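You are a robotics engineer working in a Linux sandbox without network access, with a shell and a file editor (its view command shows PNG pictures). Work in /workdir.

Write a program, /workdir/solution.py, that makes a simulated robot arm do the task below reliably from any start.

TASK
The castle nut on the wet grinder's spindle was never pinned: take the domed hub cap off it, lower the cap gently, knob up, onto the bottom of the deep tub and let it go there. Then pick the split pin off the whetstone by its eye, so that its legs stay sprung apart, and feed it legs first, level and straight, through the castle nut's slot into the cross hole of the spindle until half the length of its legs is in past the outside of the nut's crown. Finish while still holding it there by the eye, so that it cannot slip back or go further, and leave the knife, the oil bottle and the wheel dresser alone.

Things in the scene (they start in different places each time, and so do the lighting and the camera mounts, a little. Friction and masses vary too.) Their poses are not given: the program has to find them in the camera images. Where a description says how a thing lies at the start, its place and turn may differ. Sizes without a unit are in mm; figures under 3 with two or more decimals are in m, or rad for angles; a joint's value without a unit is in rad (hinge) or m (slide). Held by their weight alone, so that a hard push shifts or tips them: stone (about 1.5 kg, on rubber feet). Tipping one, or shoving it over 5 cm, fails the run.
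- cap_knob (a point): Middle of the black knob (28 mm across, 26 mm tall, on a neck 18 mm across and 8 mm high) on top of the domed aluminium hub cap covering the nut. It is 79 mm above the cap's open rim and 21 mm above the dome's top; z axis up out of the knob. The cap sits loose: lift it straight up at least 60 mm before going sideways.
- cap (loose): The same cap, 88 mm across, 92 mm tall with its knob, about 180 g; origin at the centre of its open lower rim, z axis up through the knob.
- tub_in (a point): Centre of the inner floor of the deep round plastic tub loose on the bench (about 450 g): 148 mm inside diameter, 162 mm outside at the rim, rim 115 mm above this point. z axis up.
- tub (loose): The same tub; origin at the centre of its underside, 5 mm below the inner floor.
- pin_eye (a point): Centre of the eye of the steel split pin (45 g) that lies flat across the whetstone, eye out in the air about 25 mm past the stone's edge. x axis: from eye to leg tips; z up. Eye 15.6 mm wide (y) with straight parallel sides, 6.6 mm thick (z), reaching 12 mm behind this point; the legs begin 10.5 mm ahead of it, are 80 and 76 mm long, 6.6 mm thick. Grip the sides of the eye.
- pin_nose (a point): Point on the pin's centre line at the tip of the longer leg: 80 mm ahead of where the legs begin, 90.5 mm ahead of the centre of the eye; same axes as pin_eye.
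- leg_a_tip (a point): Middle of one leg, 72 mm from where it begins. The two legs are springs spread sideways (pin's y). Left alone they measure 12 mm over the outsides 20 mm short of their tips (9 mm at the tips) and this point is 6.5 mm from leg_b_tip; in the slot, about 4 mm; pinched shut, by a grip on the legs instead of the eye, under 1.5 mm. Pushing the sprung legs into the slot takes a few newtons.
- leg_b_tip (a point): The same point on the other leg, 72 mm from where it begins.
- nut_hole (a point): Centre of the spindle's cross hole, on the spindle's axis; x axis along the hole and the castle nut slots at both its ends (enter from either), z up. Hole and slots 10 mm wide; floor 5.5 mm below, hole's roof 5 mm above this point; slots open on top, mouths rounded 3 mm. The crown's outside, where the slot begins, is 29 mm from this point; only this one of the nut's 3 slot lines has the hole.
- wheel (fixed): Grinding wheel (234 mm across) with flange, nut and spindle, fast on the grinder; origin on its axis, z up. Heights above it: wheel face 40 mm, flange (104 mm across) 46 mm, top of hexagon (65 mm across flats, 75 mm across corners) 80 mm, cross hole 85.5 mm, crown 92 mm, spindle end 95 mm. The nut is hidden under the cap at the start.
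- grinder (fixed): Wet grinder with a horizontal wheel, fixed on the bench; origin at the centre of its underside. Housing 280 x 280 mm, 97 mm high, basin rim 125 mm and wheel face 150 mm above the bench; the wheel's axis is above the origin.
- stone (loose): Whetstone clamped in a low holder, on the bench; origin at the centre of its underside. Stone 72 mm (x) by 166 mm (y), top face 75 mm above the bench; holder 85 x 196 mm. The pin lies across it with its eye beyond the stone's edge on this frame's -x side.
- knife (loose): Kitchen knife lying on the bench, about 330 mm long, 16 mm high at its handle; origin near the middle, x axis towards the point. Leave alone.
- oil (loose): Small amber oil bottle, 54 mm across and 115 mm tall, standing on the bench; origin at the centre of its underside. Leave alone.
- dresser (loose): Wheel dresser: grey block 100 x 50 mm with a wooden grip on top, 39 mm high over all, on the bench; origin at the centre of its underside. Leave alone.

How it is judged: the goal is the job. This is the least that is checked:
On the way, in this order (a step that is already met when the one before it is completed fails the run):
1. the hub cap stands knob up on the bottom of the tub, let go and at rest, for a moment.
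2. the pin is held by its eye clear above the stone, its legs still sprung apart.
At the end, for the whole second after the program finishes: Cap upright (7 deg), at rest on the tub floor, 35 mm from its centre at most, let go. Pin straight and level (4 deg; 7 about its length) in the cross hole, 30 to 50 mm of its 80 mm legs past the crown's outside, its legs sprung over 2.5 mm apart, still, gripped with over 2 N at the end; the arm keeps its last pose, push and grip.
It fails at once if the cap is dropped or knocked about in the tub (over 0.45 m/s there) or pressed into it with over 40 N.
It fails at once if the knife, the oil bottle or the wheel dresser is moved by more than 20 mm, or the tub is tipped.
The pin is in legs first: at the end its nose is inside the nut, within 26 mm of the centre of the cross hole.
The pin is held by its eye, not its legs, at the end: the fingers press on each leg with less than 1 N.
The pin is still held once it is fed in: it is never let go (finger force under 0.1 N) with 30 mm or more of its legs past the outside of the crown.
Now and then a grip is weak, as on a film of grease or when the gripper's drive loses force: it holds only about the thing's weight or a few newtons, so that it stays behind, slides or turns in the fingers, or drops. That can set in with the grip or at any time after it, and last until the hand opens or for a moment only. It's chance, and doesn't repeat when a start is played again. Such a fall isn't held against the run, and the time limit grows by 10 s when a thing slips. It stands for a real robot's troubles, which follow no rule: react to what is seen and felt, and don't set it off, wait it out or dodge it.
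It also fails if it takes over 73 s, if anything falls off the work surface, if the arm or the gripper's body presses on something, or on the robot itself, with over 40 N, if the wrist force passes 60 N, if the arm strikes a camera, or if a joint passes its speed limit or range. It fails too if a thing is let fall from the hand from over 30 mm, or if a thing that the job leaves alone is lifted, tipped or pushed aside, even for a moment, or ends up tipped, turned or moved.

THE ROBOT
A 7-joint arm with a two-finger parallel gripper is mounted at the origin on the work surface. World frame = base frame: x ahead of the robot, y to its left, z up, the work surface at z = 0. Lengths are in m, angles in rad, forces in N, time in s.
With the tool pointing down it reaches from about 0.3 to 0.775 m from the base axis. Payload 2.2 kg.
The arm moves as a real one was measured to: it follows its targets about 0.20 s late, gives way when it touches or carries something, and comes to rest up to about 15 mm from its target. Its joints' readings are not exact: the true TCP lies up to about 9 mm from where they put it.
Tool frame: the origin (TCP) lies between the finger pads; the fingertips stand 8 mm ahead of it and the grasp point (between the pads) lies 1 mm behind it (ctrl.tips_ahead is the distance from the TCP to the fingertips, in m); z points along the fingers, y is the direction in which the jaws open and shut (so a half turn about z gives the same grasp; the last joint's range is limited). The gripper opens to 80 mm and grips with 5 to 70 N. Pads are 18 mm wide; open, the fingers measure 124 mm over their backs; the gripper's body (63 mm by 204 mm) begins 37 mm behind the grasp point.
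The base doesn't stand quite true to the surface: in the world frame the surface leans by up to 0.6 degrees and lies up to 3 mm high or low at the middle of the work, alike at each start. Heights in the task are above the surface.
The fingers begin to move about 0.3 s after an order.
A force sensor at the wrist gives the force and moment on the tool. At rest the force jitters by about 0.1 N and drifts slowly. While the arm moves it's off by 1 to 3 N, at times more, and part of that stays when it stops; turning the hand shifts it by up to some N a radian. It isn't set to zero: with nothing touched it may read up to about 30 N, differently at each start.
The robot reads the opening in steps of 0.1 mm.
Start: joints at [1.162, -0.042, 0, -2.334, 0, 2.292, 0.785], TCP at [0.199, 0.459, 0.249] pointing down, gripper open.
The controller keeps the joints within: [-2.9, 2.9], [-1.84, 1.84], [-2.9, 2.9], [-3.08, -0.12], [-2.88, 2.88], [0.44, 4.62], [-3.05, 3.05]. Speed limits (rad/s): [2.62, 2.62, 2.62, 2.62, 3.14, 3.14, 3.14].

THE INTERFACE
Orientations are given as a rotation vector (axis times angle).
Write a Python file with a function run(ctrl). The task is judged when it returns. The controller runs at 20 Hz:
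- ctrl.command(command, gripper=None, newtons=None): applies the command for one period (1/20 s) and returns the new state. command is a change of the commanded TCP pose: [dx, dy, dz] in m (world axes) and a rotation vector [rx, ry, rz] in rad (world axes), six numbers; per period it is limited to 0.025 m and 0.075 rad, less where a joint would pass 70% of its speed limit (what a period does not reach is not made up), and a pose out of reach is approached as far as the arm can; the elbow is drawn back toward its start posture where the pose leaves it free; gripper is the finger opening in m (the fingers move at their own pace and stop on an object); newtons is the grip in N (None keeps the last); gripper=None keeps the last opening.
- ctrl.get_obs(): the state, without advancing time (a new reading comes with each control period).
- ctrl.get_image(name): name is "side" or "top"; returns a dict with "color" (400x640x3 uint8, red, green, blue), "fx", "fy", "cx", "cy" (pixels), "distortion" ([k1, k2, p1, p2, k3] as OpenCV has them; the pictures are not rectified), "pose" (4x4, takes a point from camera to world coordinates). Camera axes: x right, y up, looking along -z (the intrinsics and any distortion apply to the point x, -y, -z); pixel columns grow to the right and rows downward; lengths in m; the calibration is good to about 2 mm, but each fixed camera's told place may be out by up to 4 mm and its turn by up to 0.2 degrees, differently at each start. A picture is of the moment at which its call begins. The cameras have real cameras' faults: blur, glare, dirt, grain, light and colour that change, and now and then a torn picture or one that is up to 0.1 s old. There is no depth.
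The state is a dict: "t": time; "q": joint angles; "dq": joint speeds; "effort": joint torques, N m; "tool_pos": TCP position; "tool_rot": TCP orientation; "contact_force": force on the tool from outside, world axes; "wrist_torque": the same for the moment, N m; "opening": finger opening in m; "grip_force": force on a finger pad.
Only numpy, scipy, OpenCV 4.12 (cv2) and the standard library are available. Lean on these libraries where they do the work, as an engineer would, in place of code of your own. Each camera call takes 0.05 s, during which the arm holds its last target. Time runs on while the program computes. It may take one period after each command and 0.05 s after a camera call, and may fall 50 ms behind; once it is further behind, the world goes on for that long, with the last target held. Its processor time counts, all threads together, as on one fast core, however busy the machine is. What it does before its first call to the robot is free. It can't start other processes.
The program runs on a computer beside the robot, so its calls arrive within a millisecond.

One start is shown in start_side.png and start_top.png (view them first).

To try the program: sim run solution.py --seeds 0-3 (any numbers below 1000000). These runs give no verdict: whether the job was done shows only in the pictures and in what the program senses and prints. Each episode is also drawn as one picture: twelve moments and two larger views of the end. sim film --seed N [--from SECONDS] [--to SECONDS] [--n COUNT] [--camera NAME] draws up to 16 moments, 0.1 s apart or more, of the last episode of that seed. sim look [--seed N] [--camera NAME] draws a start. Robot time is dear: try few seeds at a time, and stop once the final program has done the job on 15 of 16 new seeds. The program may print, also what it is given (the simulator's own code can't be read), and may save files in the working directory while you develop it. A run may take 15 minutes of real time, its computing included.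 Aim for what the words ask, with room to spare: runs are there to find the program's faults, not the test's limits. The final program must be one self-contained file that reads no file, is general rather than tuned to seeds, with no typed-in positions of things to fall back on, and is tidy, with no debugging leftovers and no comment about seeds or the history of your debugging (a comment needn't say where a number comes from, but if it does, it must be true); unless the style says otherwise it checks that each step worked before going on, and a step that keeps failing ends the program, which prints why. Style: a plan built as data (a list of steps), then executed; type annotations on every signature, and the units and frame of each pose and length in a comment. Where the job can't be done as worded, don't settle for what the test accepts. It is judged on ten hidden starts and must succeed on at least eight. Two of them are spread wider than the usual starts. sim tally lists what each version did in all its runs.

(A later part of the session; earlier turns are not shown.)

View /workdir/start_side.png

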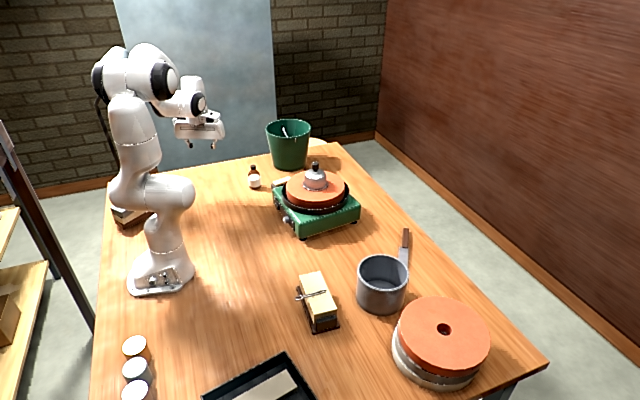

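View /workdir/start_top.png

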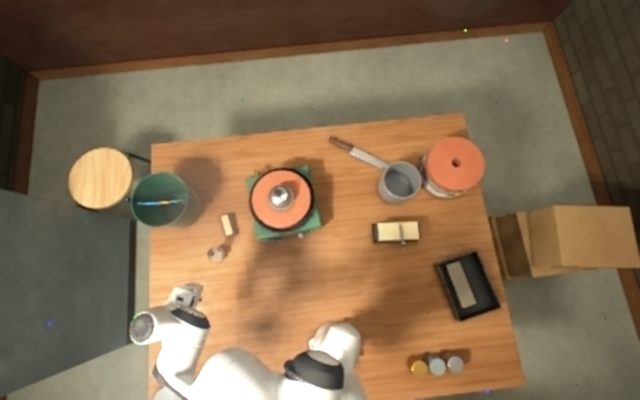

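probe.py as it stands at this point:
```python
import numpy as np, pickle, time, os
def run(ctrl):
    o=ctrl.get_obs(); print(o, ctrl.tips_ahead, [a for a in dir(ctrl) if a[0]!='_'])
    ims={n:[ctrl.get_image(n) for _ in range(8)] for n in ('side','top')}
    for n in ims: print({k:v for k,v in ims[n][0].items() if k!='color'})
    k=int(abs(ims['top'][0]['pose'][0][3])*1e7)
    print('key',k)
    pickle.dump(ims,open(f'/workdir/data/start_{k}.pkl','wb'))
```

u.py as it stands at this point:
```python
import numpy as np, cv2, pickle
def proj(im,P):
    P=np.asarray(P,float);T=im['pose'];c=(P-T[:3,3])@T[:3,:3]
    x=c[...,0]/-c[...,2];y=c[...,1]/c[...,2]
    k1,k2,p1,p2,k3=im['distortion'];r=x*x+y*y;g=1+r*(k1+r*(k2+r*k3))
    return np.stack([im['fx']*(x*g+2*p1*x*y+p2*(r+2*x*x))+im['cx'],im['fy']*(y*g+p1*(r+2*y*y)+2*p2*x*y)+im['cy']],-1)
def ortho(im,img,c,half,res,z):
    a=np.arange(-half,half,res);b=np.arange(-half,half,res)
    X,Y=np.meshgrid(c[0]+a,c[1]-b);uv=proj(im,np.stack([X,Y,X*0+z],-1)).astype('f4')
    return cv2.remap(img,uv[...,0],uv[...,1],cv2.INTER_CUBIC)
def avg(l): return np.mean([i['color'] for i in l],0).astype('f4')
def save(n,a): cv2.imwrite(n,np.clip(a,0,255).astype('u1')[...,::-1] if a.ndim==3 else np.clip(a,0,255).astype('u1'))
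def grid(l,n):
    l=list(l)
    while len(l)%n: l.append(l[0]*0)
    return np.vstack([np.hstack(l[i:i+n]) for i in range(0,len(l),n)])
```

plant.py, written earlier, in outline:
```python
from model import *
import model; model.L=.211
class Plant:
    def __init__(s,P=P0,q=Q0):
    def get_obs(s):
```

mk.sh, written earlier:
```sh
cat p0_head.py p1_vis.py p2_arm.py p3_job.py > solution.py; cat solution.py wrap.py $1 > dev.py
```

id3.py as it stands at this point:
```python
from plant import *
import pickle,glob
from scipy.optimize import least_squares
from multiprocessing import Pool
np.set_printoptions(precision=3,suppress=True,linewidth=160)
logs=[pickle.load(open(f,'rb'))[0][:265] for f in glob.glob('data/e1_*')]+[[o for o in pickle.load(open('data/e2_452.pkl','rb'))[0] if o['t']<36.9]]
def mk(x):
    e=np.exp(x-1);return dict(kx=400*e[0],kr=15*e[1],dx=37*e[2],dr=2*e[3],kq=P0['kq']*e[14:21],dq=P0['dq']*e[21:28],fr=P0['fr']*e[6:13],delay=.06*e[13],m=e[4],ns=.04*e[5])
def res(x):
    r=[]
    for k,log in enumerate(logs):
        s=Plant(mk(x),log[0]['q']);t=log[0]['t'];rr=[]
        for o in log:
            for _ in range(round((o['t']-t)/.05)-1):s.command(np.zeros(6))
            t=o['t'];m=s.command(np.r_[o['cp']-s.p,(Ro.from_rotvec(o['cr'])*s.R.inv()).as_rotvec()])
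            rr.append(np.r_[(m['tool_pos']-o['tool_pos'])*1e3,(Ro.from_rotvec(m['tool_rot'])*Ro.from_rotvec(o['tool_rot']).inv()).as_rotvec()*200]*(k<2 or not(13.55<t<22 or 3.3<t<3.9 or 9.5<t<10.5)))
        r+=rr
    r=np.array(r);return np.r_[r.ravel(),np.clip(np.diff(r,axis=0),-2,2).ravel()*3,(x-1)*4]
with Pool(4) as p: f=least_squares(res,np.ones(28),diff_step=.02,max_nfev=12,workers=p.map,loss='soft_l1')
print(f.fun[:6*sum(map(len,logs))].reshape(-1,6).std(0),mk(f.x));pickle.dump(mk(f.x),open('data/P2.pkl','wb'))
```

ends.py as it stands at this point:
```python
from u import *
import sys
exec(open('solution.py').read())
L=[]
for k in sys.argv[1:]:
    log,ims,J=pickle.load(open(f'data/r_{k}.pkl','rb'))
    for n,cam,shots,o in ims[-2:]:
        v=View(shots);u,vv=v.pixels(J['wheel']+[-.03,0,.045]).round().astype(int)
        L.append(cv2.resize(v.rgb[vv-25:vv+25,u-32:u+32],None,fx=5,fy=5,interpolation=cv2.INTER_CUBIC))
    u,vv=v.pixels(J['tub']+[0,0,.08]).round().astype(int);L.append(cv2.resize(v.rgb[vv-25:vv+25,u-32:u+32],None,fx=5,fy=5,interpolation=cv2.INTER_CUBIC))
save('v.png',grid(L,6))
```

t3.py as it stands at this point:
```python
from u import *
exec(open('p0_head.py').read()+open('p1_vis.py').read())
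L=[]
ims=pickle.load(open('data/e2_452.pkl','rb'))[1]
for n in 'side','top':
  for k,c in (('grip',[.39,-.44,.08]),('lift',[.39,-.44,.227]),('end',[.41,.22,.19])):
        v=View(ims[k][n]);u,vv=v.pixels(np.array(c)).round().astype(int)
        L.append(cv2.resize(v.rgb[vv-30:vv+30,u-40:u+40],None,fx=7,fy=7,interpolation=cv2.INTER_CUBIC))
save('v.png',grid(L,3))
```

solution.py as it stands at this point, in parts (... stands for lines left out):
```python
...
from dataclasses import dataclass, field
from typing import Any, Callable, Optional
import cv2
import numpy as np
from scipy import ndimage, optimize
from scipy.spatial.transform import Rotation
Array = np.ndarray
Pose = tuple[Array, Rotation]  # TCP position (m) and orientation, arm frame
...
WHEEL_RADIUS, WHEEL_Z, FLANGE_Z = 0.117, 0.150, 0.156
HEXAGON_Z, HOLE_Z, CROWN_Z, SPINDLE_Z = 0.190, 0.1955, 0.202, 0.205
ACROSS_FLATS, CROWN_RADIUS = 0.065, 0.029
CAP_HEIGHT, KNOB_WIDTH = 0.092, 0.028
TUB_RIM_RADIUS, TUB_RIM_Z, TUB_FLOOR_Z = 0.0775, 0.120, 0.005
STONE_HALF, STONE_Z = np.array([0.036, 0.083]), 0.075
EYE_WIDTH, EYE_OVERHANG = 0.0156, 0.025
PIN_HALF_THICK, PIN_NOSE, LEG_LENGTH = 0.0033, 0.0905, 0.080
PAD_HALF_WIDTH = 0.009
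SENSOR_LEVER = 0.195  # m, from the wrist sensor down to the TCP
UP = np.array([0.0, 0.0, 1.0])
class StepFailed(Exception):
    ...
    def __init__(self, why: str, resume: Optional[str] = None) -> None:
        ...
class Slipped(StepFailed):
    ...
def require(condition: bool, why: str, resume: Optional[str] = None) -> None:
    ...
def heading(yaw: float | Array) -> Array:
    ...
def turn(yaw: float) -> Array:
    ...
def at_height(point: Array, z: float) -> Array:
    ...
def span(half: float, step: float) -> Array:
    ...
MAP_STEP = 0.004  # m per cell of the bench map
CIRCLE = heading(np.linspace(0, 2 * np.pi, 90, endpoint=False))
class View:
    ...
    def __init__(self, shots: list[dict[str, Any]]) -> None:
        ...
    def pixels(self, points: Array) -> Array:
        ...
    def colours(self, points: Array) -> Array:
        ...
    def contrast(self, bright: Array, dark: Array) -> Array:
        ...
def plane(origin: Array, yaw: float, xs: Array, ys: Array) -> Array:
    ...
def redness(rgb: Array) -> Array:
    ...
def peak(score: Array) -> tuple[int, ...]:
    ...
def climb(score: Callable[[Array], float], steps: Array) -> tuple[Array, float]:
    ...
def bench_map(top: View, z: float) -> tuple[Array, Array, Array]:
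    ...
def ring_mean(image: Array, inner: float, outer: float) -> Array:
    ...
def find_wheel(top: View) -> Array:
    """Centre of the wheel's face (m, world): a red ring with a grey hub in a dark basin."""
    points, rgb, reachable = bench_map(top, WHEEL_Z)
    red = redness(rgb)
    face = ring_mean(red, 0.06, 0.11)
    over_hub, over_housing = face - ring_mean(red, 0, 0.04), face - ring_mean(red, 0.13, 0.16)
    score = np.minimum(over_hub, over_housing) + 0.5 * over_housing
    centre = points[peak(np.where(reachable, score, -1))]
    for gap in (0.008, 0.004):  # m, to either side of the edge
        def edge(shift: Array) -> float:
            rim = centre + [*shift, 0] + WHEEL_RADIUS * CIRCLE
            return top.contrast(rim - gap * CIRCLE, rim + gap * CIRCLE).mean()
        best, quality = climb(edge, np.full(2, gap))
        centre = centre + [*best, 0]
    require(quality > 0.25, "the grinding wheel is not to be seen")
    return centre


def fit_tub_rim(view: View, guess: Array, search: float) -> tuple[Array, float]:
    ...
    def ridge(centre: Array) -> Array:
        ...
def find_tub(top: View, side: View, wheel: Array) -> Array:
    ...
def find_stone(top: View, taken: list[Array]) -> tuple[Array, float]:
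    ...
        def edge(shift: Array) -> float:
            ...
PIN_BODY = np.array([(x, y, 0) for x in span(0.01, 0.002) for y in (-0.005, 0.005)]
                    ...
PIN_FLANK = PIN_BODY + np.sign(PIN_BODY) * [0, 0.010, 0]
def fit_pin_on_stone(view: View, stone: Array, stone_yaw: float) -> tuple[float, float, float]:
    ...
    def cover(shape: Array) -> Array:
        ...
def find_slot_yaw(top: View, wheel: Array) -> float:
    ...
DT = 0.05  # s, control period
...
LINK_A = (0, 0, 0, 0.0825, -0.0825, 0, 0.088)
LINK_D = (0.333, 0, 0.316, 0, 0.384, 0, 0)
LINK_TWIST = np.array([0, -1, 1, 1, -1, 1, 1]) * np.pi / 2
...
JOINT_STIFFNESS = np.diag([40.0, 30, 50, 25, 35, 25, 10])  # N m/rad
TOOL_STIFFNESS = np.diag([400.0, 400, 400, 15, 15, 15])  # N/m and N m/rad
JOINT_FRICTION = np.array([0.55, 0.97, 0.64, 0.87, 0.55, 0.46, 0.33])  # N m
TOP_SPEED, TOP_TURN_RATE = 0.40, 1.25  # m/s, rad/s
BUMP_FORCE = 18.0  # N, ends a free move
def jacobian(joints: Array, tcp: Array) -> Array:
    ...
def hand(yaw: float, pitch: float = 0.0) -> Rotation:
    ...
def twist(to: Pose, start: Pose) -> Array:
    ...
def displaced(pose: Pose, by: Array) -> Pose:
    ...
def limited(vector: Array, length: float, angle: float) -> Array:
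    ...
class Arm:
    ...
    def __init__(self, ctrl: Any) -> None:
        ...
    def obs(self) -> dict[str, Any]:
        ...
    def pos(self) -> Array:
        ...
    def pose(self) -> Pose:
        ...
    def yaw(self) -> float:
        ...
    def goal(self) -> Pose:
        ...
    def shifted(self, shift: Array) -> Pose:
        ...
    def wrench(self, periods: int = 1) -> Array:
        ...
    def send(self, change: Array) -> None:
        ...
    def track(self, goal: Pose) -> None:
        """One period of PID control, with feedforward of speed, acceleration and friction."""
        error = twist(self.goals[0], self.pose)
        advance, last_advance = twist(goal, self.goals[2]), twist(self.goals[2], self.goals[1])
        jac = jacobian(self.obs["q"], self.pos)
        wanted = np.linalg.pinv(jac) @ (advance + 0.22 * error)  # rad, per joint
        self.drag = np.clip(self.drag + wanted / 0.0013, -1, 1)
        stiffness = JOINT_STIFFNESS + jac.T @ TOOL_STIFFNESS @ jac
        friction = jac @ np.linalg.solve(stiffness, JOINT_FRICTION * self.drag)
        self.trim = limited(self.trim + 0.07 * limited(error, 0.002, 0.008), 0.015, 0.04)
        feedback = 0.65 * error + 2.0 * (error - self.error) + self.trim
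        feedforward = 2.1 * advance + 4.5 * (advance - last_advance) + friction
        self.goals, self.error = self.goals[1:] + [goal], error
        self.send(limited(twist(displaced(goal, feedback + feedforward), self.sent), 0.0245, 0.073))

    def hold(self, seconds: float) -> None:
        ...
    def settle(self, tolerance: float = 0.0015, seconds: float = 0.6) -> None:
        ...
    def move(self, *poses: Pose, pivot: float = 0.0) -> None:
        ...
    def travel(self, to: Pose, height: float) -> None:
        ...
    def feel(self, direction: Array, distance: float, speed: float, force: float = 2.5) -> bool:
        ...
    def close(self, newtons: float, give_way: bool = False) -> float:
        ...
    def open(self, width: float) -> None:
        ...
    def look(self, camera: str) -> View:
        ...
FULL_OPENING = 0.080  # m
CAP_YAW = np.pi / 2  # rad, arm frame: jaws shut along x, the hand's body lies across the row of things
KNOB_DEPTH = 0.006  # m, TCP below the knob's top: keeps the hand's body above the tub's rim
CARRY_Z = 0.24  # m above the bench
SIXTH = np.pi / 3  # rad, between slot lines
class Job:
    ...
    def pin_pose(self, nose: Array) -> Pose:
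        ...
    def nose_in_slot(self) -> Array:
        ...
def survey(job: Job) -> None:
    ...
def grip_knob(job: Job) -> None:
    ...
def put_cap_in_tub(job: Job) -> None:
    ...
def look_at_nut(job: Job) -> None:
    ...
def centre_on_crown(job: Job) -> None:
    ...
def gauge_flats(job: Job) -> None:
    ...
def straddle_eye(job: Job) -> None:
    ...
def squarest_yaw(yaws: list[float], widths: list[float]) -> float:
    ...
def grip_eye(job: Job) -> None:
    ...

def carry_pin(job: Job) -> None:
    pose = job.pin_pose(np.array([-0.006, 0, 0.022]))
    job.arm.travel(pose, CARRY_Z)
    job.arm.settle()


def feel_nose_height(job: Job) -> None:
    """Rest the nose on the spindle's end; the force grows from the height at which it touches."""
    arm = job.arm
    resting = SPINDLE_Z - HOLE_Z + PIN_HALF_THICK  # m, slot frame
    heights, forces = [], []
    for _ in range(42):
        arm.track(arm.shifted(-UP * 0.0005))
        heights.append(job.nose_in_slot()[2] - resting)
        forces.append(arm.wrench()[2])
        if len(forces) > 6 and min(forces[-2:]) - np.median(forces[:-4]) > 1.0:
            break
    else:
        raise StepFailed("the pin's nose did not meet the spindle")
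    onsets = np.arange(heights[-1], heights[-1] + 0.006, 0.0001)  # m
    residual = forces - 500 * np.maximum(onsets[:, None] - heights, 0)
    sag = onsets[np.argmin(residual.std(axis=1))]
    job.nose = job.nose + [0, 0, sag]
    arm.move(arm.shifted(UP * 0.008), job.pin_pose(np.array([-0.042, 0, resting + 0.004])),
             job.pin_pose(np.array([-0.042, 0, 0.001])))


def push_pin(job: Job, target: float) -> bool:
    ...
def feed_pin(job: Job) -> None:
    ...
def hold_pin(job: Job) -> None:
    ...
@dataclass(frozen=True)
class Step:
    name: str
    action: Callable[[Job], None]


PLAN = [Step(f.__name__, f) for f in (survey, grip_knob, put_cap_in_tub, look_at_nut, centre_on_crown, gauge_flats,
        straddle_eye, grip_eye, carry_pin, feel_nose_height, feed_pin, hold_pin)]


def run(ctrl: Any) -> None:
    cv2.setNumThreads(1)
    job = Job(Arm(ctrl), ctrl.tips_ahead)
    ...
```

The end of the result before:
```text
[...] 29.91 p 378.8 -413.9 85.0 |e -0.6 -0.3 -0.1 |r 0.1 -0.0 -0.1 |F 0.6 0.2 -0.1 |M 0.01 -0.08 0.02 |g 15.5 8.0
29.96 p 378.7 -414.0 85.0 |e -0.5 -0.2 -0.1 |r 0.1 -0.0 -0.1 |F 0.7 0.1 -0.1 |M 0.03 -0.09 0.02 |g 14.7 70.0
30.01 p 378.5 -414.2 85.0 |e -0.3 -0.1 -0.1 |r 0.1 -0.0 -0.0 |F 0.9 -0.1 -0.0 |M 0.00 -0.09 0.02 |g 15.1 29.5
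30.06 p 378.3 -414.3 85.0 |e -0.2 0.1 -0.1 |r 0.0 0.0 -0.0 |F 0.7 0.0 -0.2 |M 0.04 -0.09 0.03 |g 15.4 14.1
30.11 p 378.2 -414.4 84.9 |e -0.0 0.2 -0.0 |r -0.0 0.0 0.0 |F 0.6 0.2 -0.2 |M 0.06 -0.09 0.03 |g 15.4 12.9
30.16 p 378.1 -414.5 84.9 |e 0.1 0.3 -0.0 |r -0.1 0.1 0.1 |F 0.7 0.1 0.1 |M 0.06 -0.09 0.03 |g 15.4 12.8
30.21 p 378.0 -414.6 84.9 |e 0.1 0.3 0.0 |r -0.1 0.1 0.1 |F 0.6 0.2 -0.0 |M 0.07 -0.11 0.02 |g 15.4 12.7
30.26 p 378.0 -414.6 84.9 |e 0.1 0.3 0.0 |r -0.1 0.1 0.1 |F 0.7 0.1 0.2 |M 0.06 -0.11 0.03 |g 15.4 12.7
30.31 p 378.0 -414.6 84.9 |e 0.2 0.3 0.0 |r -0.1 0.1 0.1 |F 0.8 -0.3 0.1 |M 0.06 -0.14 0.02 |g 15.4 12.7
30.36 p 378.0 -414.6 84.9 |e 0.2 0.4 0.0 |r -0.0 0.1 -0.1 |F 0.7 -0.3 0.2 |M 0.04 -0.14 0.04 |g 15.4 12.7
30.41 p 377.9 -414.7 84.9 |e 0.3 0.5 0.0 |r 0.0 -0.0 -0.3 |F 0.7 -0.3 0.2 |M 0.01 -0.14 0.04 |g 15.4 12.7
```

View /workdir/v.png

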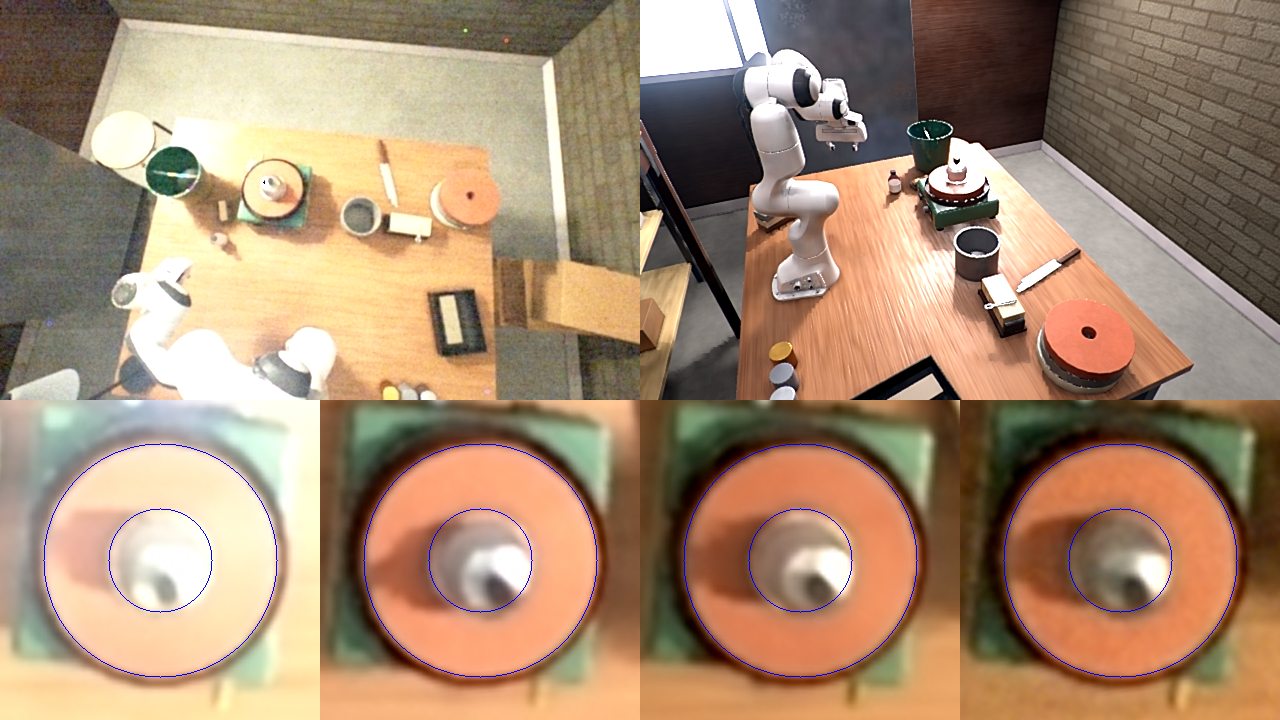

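```bash
cd /workdir; cat > probe.py <<'E'
import pickle
def run(ctrl):
    ims=[('survey',n,[ctrl.get_image(n) for _ in range(3)],None) for n in ('top','side')]
    k=int(abs(ims[0][2][0]['pose'][0][3])*1e7);print('key',k)
    pickle.dump(([],ims,{}),open(f'/workdir/data/p_{k}.pkl','wb'))
E
sim run probe.py --seeds 100-139 | grep -e ^seed -e key | grep -v drawn | paste - - | awk '{print $2,$NF}' > data/keys.txt
python3 - <<'E'
s=open('p1_vis.py').read()
a=s.index('    """Centre of the wheel');b=s.index("    for gap in (0.008")
s=s[:a]+'''    """Centre of the wheel's face (m, world): a bright disc in a dark basin on a green housing."""
    points, rgb, reachable = bench_map(top, WHEEL_Z)
    red, light = redness(rgb), np.log(rgb[..., 0] + 20)
    score = (ring_mean(light, 0.100, 0.114) - ring_mean(light, 0.119, 0.131)
             + 2 * ring_mean(red, 0.06, 0.11) - ring_mean(red, 0, 0.04) - ring_mean(red, 0.13, 0.16))
    centre = points[peak(np.where(reachable, score, -1))]
'''+s[b:]
open('p1_vis.py','w').write(s)
E
sh mk.sh
cat > tv.py <<'E'
from u import *
import glob,sys
exec(open('solution.py').read())
Q=[]
def require(c,why,resume=None):
    l=sys._getframe(1).f_locals;Q.append(float(l['quality']) if 'quality' in l else float(np.max(l['scores'])))
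    if not c: print('  FAIL',why)
np.set_printoptions(precision=2,suppress=True,linewidth=200)
L=[]
for i,f in enumerate(sorted(glob.glob('data/[pr]_*'))):
    ims=pickle.load(open(f,'rb'))[1];top,side=View(ims[0][2]),View(ims[1][2]);Q.clear()
    w=find_wheel(top);t=find_tub(top,side,w);s,y=find_stone(top,[w,t]);F=np.array([fit_pin_on_stone(v,s,y) for v in(top,side)])
    print(i,f[5:-4],w[:2],t[:2],s[:2],round(y*57.3),np.array(Q),(F*[1e3,57.3,1]).T.ravel())
    o=[]
    for v,c,r in((top,w,117),(top,t,77)):
        a=v.colours(plane(c,0.,span(.15,.003),span(.15,.003))).copy();cv2.circle(a,(50,50),r//3,(0,0,255));o.append(a)
    for v,ff in zip((top,side),F):
        a=v.colours(plane(s+UP*.003,y,span(.1,.002),span(.1,.002))).copy();cv2.rectangle(a,(8,32),(92,68),(0,0,255))
        for d in(-.02,.1):cv2.circle(a,(round(50+(ff[0]+d*np.sin(ff[1]))*500),round(50+(-.061+d*np.cos(ff[1]))*500)),1,(255,0,0),-1)
        o.append(a)
    o=np.hstack(o);cv2.putText(o,str(i),(0,12),0,.5,(0,0,0),2);L.append(o)
save('v.png',grid(L,4))
E
python3 tv.py
```

View /workdir/v.png

```text
0 p_2762714 [0.55 0.2 ] [ 0.45 -0.37] [ 0.58 -0.09] -2 [0.86 1.81 0.28] [-34.   -28.    -5.73  -9.17   0.6    0.6 ]
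1 p_2787453 [0.52 0.23] [ 0.61 -0.11] [ 0.52 -0.36] -14 [0.83 1.9  0.29] [ 6.    8.   -5.73 -9.17  0.51  0.52]
2 p_2789054 [0.49 0.28] [ 0.66 -0.23] [ 0.45 -0.49] -14 [0.9  1.68 0.31] [ 6.    5.    0.   -3.44  0.48  0.4 ]
3 p_2839830 [0.53 0.11] [ 0.42 -0.46] [ 0.57 -0.23] 10 [0.94 1.71 0.31] [17.   12.   -5.73 -5.73  0.52  0.4 ]
4 p_2844999 [0.51 0.15] [ 0.52 -0.16] [ 0.44 -0.37] 13 [0.97 1.67 0.31] [-21.   -17.    -6.88 -14.9    0.56   0.36]
5 p_2854562 [0.62 0.15] [ 0.51 -0.16] [ 0.47 -0.42] -33 [0.93 1.99 0.29] [-28.   -25.    -4.58  -6.88   0.56   0.51]
6 p_2868174 [0.47 0.15] [ 0.43 -0.5 ] [ 0.52 -0.24] -12 [0.95 1.84 0.29] [-30.   -28.     1.15  -3.44   0.5    0.54]
7 p_2872595 [0.58 0.18] [ 0.4  -0.32] [ 0.5  -0.16] 14 [0.91 2.   0.28] [-18.   -10.     1.15  -3.44   0.6    0.36]
8 p_2891080 [0.44 0.25] [ 0.63 -0.14] [ 0.51 -0.3 ] 24 [0.89 1.66 0.29] [-36.   -42.    -1.15  -6.88   0.54   0.43]
9 p_2897995 [0.52 0.25] [ 0.42 -0.11] [ 0.52 -0.32] -14 [0.69 1.79 0.23] [-6.   -6.   -5.73 -8.02  0.56  0.47]
10 p_2915229 [0.56 0.28] [ 0.41 -0.21] [ 0.44 -0.44] -6 [0.8  1.59 0.26] [-11.    -6.    -3.44  -8.02   0.47   0.5 ]
11 p_2921595 [0.53 0.26] [ 0.47 -0.21] [ 0.43 -0.42] -19 [0.76 1.74 0.25] [-35.   -29.    -2.29  -5.73   0.56   0.48]
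12 p_2926782 [0.63 0.15] [ 0.68 -0.17] [ 0.48 -0.45] -19 [0.9  1.91 0.29] [-42.   -36.    -2.29  -5.73   0.54   0.49]
13 p_2933450 [0.64 0.11] [ 0.45 -0.44] [ 0.56 -0.19] -7 [0.89 1.89 0.28] [-34.   -23.     3.44  -1.15   0.46   0.4 ]
14 p_2937355 [0.47 0.04] [ 0.46 -0.46] [ 0.56 -0.26] 6 [0.92 1.96 0.31] [27.   19.    2.29  1.15  0.56  0.55]
15 p_2943554 [0.45 0.12] [ 0.55 -0.13] [ 0.47 -0.33] -31 [0.93 1.98 0.31] [-27.   -29.     2.29   1.15   0.6    0.52]
16 p_2955602 [0.65 0.23] [ 0.59 -0.38] [ 0.52 -0.14] 32 [0.87 1.82 0.3 ] [5.   7.   1.15 2.29 0.4  0.57]
17 p_2966404 [0.46 0.22] [ 0.47 -0.38] [ 0.53 -0.06] 10 [0.93 1.87 0.32] [-42.   -44.    -1.15  -2.29   0.55   0.51]
18 p_2967880 [0.67 0.14] [ 0.63 -0.33] [ 0.43 -0.21] -4 [0.94 1.83 0.29] [16.   24.   -1.15 -3.44  0.43  0.43]
19 p_2973147 [0.59 0.22] [ 0.51 -0.08] [ 0.59 -0.33] -19 [0.95 2.17 0.28] [-7.    4.   -1.15 -8.02  0.54  0.46]
20 p_2976279 [0.52 0.06] [ 0.54 -0.22] [ 0.48 -0.44] -2 [0.97 2.05 0.32] [-5.   -6.   -8.02 -2.29  0.37  0.44]
21 p_2978981 [0.57 0.22] [ 0.52 -0.15] [ 0.48 -0.43] 8 [0.94 2.02 0.3 ] [-16.    -8.    -6.88  -2.29   0.48   0.48]
22 p_2992845 [0.64 0.24] [ 0.39 -0.48] [ 0.45 -0.22] -10 [0.91 1.75 0.31] [20.   15.    4.58  8.02  0.52  0.51]
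23 p_2999030 [0.51 0.27] [0.59 0.  ] [ 0.53 -0.29] 21 [0.95 1.97 0.28] [37.   41.   -4.58 -5.73  0.55  0.44]
24 p_2999169 [0.64 0.25] [ 0.67 -0.09] [ 0.47 -0.49] -9 [0.85 1.92 0.32] [1.   3.   5.73 2.29 0.49 0.43]
25 p_3000118 [0.53 0.21] [ 0.44 -0.44] [ 0.54 -0.16] -18 [0.93 1.8  0.28] [36.   29.    5.73  6.88  0.64  0.48]
26 p_3011011 [0.68 0.11] [ 0.45 -0.14] [ 0.44 -0.36] -26 [0.95 2.07 0.3 ] [-22.   -17.    -5.73 -10.31   0.56   0.4 ]
27 p_3011987 [0.49 0.11] [ 0.6  -0.25] [ 0.41 -0.38] -3 [0.92 1.92 0.3 ] [ 6.   13.    4.58  0.    0.55  0.43]
28 p_3048721 [0.67 0.17] [ 0.44 -0.04] [ 0.43 -0.41] 6 [0.9  1.76 0.3 ] [-39.   -39.    -5.73  -9.17   0.4    0.53]
29 p_3053572 [0.49 0.19] [ 0.39 -0.49] [ 0.48 -0.26] -29 [0.9  1.58 0.3 ] [-33.   -30.    -6.88  -6.88   0.53   0.46]
30 p_3066416 [0.54 0.16] [ 0.52 -0.21] [ 0.47 -0.43] -11 [0.77 1.94 0.3 ] [-19.   -14.    -2.29  -5.73   0.53   0.42]
31 p_3067225 [0.53 0.23] [ 0.47 -0.26] [ 0.57 -0.05] -9 [0.92 1.87 0.32] [ 0.   -6.    2.29 -1.15  0.5   0.55]
32 p_3069887 [0.51 0.22] [ 0.47 -0.47] [ 0.49 -0.14] -11 [0.94 1.93 0.3 ] [-39.   -39.    -2.29   0.     0.48   0.36]
33 p_3071151 [0.65 0.1 ] [ 0.42 -0.16] [ 0.55 -0.35] -13 [0.89 1.6  0.28] [ 4.    4.   -3.44 -5.73  0.62  0.44]
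34 p_3081063 [0.47 0.24] [ 0.59 -0.35] [ 0.43 -0.43] 12 [0.9  1.79 0.32] [-15.   -13.     5.73   0.     0.37   0.49]
35 p_3097436 [0.55 0.11] [ 0.51 -0.17] [ 0.46 -0.44] -8 [0.9  1.99 0.3 ] [33.   33.    5.73  6.88  0.57  0.52]
36 p_3121703 [0.54 0.18] [ 0.46 -0.31] [ 0.54 -0.13] 23 [0.93 1.9  0.3 ] [ 6.   17.    4.58  2.29  0.59  0.44]
37 p_3128163 [0.68 0.22] [ 0.68 -0.11] [ 0.49 -0.38] -20 [0.89 1.82 0.32] [-21.   -24.    -4.58  -5.73   0.59   0.44]
38 p_3128405 [0.51 0.11] [ 0.44 -0.34] [ 0.59 -0.16] -29 [0.94 1.76 0.31] [-5.   -3.    3.44  0.    0.54  0.47]
39 p_3137243 [0.64 0.15] [ 0.5  -0.39] [ 0.6  -0.19] -11 [0.9  1.92 0.31] [-14.   -24.    -2.29  -4.58   0.57   0.52]
40 r_2703913 [0.48 0.13] [ 0.4  -0.12] [ 0.52 -0.33] 16 [0.95 2.02 0.31] [-29.   -22.    -8.02 -10.31   0.48   0.48]
41 r_2801670 [0.62 0.22] [ 0.53 -0.23] [ 0.47 -0.43] -19 [0.91 1.64 0.31] [25.   31.    6.88  4.58  0.56  0.44]
42 r_2805368 [0.51 0.24] [ 0.54 -0.17] [ 0.44 -0.38] 1 [0.95 1.79 0.3 ] [-33.   -24.     0.    -3.44   0.55   0.52]
43 r_2811040 [0.64 0.18] [ 0.43 -0.07] [ 0.52 -0.33] -7 [0.92 1.91 0.29] [-3.    3.    0.    0.    0.42  0.49]
44 r_2831812 [0.58 0.1 ] [ 0.5  -0.42] [ 0.61 -0.19] -23 [0.59 1.88 0.29] [-31.   -32.     1.15  -2.29   0.57   0.6 ]
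45 r_2839692 [0.53 0.1 ] [ 0.42 -0.4 ] [ 0.55 -0.2 ] -4 [0.96 2.02 0.3 ] [ 5.    7.   -4.58 -8.02  0.54  0.57]
46 r_2850371 [0.45 0.22] [ 0.53 -0.23] [ 0.41 -0.44] -28 [0.91 1.83 0.31] [-22.   -26.     6.88   3.44   0.57   0.52]
47 r_2877942 [0.49 0.23] [ 0.45 -0.07] [ 0.41 -0.28] 2 [0.89 1.98 0.3 ] [-19.   -14.    -8.02 -10.31   0.59   0.45]
48 r_2963952 [0.63 0.09] [ 0.53 -0.15] [ 0.45 -0.39] 1 [0.65 1.86 0.13] [-34.   -26.    -4.58 -10.31   0.3    0.31]
49 r_2974491 [0.61 0.21] [ 0.53 -0.15] [ 0.53 -0.36] -2 [0.82 1.93 0.19] [-33.   -32.   -12.61 -12.61   0.28   0.45]
50 r_3012825 [0.63 0.22] [ 0.61 -0.36] [ 0.5  -0.18] -27 [0.92 1.78 0.3 ] [36.   30.   -6.88 -6.88  0.53  0.41]
51 r_3101959 [0.52 0.16] [ 0.42 -0.18] [ 0.43 -0.42] 4 [0.92 1.97 0.3 ] [-14.    -9.    -4.58  -5.73   0.38   0.47]
```

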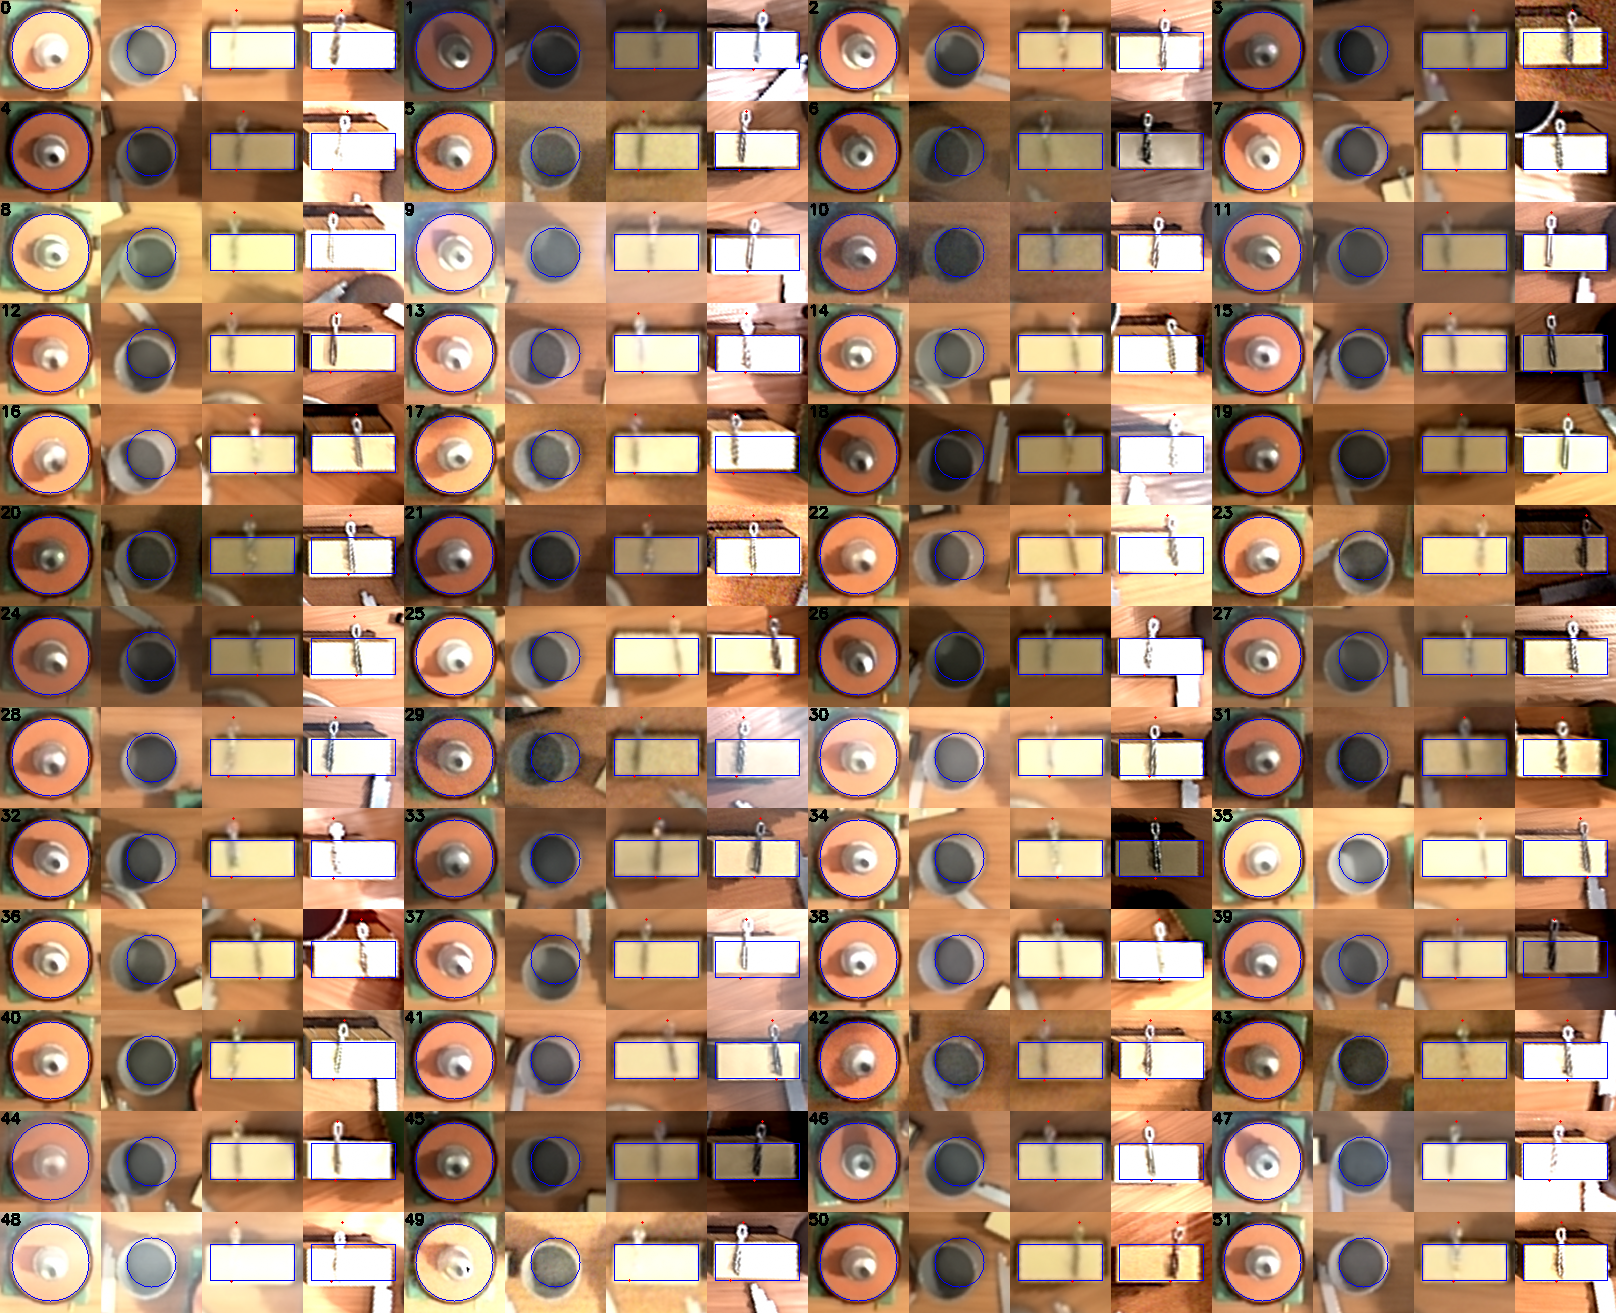

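```bash
cd /workdir; cat > tc.py <<'E'
from u import *
import glob,sys
exec(open('solution.py').read())
K={l.split()[1]:l.split()[0] for l in open('data/keys.txt')};R=[]
for i,f in enumerate(sorted(glob.glob('data/[pr]_*'))):
    ims=pickle.load(open(f,'rb'))[1];top,side=View(ims[0][2]),View(ims[1][2])
    w=find_wheel(top);t=find_tub(top,side,w);s,y=find_stone(top,[w,t]);F=fit_pin_on_stone(top,s,y);e=s+turn(y)@[-.061,F[0],0]
    g=lambda c,r:np.linalg.norm(np.maximum(np.abs((c-e)@turn(y+F[1]))[:2]-[.0315,.102],0))-r
    R.append((round(g(t,.081)*1e3),round(g(w,.137)*1e3),i,K.get(f[7:-4]),round(np.linalg.norm((t-w)[:2])*1e3)))
print(sorted(R)[:12],min(r[1] for r in R),min(r[4] for r in R))
E
python3 tc.py
cat > id4.py <<'E'
exec(open('id3.py').read().split('with Pool')[0].replace("(k<2 or not(13.55<t<22 or 3.3<t<3.9 or 9.5<t<10.5))","1"))
logs=logs[:1]+[[o for o in pickle.load(open(f'data/r_{k}.pkl','rb'))[0] if o['step'] in('carry_pin','feel_nose_height','feed_pin','hold_pin')] for k in(2850371,2839692,3012825,2831812)]
P=pickle.load(open('data/P2.pkl','rb'))
x0=1+np.log(np.r_[P['kx']/400,P['kr']/15,P['dx']/37,P['dr']/2,P['m'],P['ns']/.04,P['fr']/P0['fr'],P['delay']/.06,P['kq']/P0['kq'],P['dq']/P0['dq']])
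with Pool(4) as p: f=least_squares(res,x0,diff_step=.02,max_nfev=10,workers=p.map,loss='soft_l1')
print(f.fun[:6*sum(map(len,logs))].reshape(-1,6).std(0),mk(f.x));pickle.dump(mk(f.x),open('data/P3.pkl','wb'))
E
export OMP_NUM_THREADS=1; python3 id4.py
cat > tune2.py <<'E'
from plant import Plant,P0
import pickle,sys
from multiprocessing import Pool
src=open('p2_arm.py').read();G=[.22,.0013,.07,.65,2.,2.1,4.5,1.,1.]
for a,b in(("0.22 * error","G[0] * error"),("/ 0.0013","/ G[1]"),("0.07 * lim","G[2] * lim"),("0.65 * error + 2.0 * (error - self.error)","G[3]*error+G[4]*(error-self.error)+G[8]*(error-self.error-getattr(self,'de',0));self.de=error-self.error;feedback=feedback"),("2.1 * advance + 4.5","G[5]*advance+G[6]"),("+ friction","+ G[7]*friction")):
    assert a in src,a;src=src.replace(a,b)
exec(open('p0_head.py').read()+open('p1_vis.py').read()+src)
np.set_printoptions(precision=4,suppress=True,linewidth=160)
P=pickle.load(open('data/P3.pkl','rb'));Ps=[P,dict(P,fr=P['fr']*.8,delay=P['delay']+.01),pickle.load(open('data/P2.pkl','rb'))]
def ev(P):
    np.random.seed(0);a=Arm(Plant(P));E=[]
    def rec(): E.append(np.r_[a.error[:3]*1e3,a.error[3:]*150])
    def hold(n,skip=4):
        for i in range(n):
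            a.track(a.goal)
            if i>=skip:rec()
    def lin(v,n):
        for i in range(n):a.track(a.shifted(np.array(v)*DT));rec()
    a.move((np.array([.58,.15,.27]),hand(0)));hold(10);lin([0,0,-.02],14);a.move(a.shifted(UP*.005));hold(8)
    for p,y in(([.4,.2,.2],0.),([.52,.24,.2],-.6)):
        a.move((np.array(p),hand(y)));hold(6);a.move(a.shifted(-heading(y)*.035),a.shifted(-heading(y)*.035-UP*.016));hold(6,0);lin(heading(y)*.02,25);hold(8,0)
    return np.sqrt((np.array(E)**2).mean(0))
def cost(x):
    G[:]=x;return sum(np.linalg.norm(ev(P)) for P in Ps)
x=np.array(G);print(cost(np.r_[x[:8],0]),[ev(P) for P in Ps]);m=np.log(x);sd=np.array([.5,.5,.5,.5,.4,.15,.4,.2,.8]);rng=np.random.default_rng(0)
with Pool(4) as p:
    for it in range(16):
        X=m+sd*rng.normal(size=(32,9));c=np.array(p.map(cost,np.exp(X)));b=X[np.argsort(c)[:7]];sd=.6*sd+.4*np.sqrt(((b-m)**2).mean(0));m=b.mean(0)
        if it%3==0:print(c.min(),np.exp(m))
print(cost(np.exp(m)),[ev(P) for P in Ps])
E
python3 tune2.py
```

```text
[(-32, 158, 7, '135:', 532), (-17, 101, 36, '132:', 490), (6, 403, 41, None, 461), (9, 217, 33, '129:', 344), (22, 116, 39, '102:', 560), (29, 330, 9, '116:', 380), (33, 56, 45, None, 512), (36, 29, 31, '112:', 486), (37, 42, 14, '110:', 503), (38, 58, 44, None, 526), (42, 110, 13, '109:', 579), (44, 316, 26, '106:', 334)] 3 257
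[1.15  1.234 1.54  1.126 0.606 0.26 ] {'kx': np.float64(192.71374251272368), 'kr': np.float64(16.661847290226884), 'dx': np.float64(16.005592774619668), 'dr': np.float64(2.176043531809911), 'kq': array([ 47.068,  28.392, 255.546,  12.38 ,  46.408,  30.935,  10.812]), 'dq': array([ 5.251,  6.947, 25.56 ,  2.991,  5.499,  2.95 ,  1.435]), 'fr': array([0.323, 0.568, 0.882, 0.521, 1.431, 0.962, 0.421]), 'delay': np.float64(0.08251911499181526), 'm': np.float64(0.5966834901041429), 'ns': np.float64(0.03612269591666305)}
4.361661405873166 [array([0.6247, 0.7852, 0.8091, 0.4143, 0.3331, 0.3219]), array([0.8109, 0.9454, 1.0394, 0.3278, 0.3246, 0.2398]), array([0.5525, 0.6103, 0.7341, 0.3331, 0.3235, 0.2713])]
4.293703835952675 [0.188  0.0013 0.0527 0.5608 1.7595 2.1569 4.4844 0.9796 0.6703]
4.016921284250907 [0.2149 0.0015 0.0442 0.7029 1.4475 2.0608 3.9386 0.9733 1.1746]
3.809708697521829 [0.2287 0.0021 0.0266 0.7522 1.5639 2.1326 4.3435 1.0107 1.6237]
3.740921997714192 [0.2155 0.0015 0.0233 0.8993 1.5676 2.0669 4.7583 0.9771 1.8545]
3.590538933044491 [0.2456 0.0014 0.021  0.9744 1.4725 2.2144 4.5984 0.9675 2.3875]
3.5657858037749617 [0.2344 0.0014 0.0166 1.0823 1.4397 2.3384 5.1356 0.9381 2.3452]
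3.5943270325422203 [array([0.5916, 0.6054, 0.6724, 0.3386, 0.295 , 0.2035]), array([0.7745, 0.6066, 0.8856, 0.3173, 0.261 , 0.2239]), array([0.4602, 0.5411, 0.5575, 0.307 , 0.2442, 0.1872])]
```

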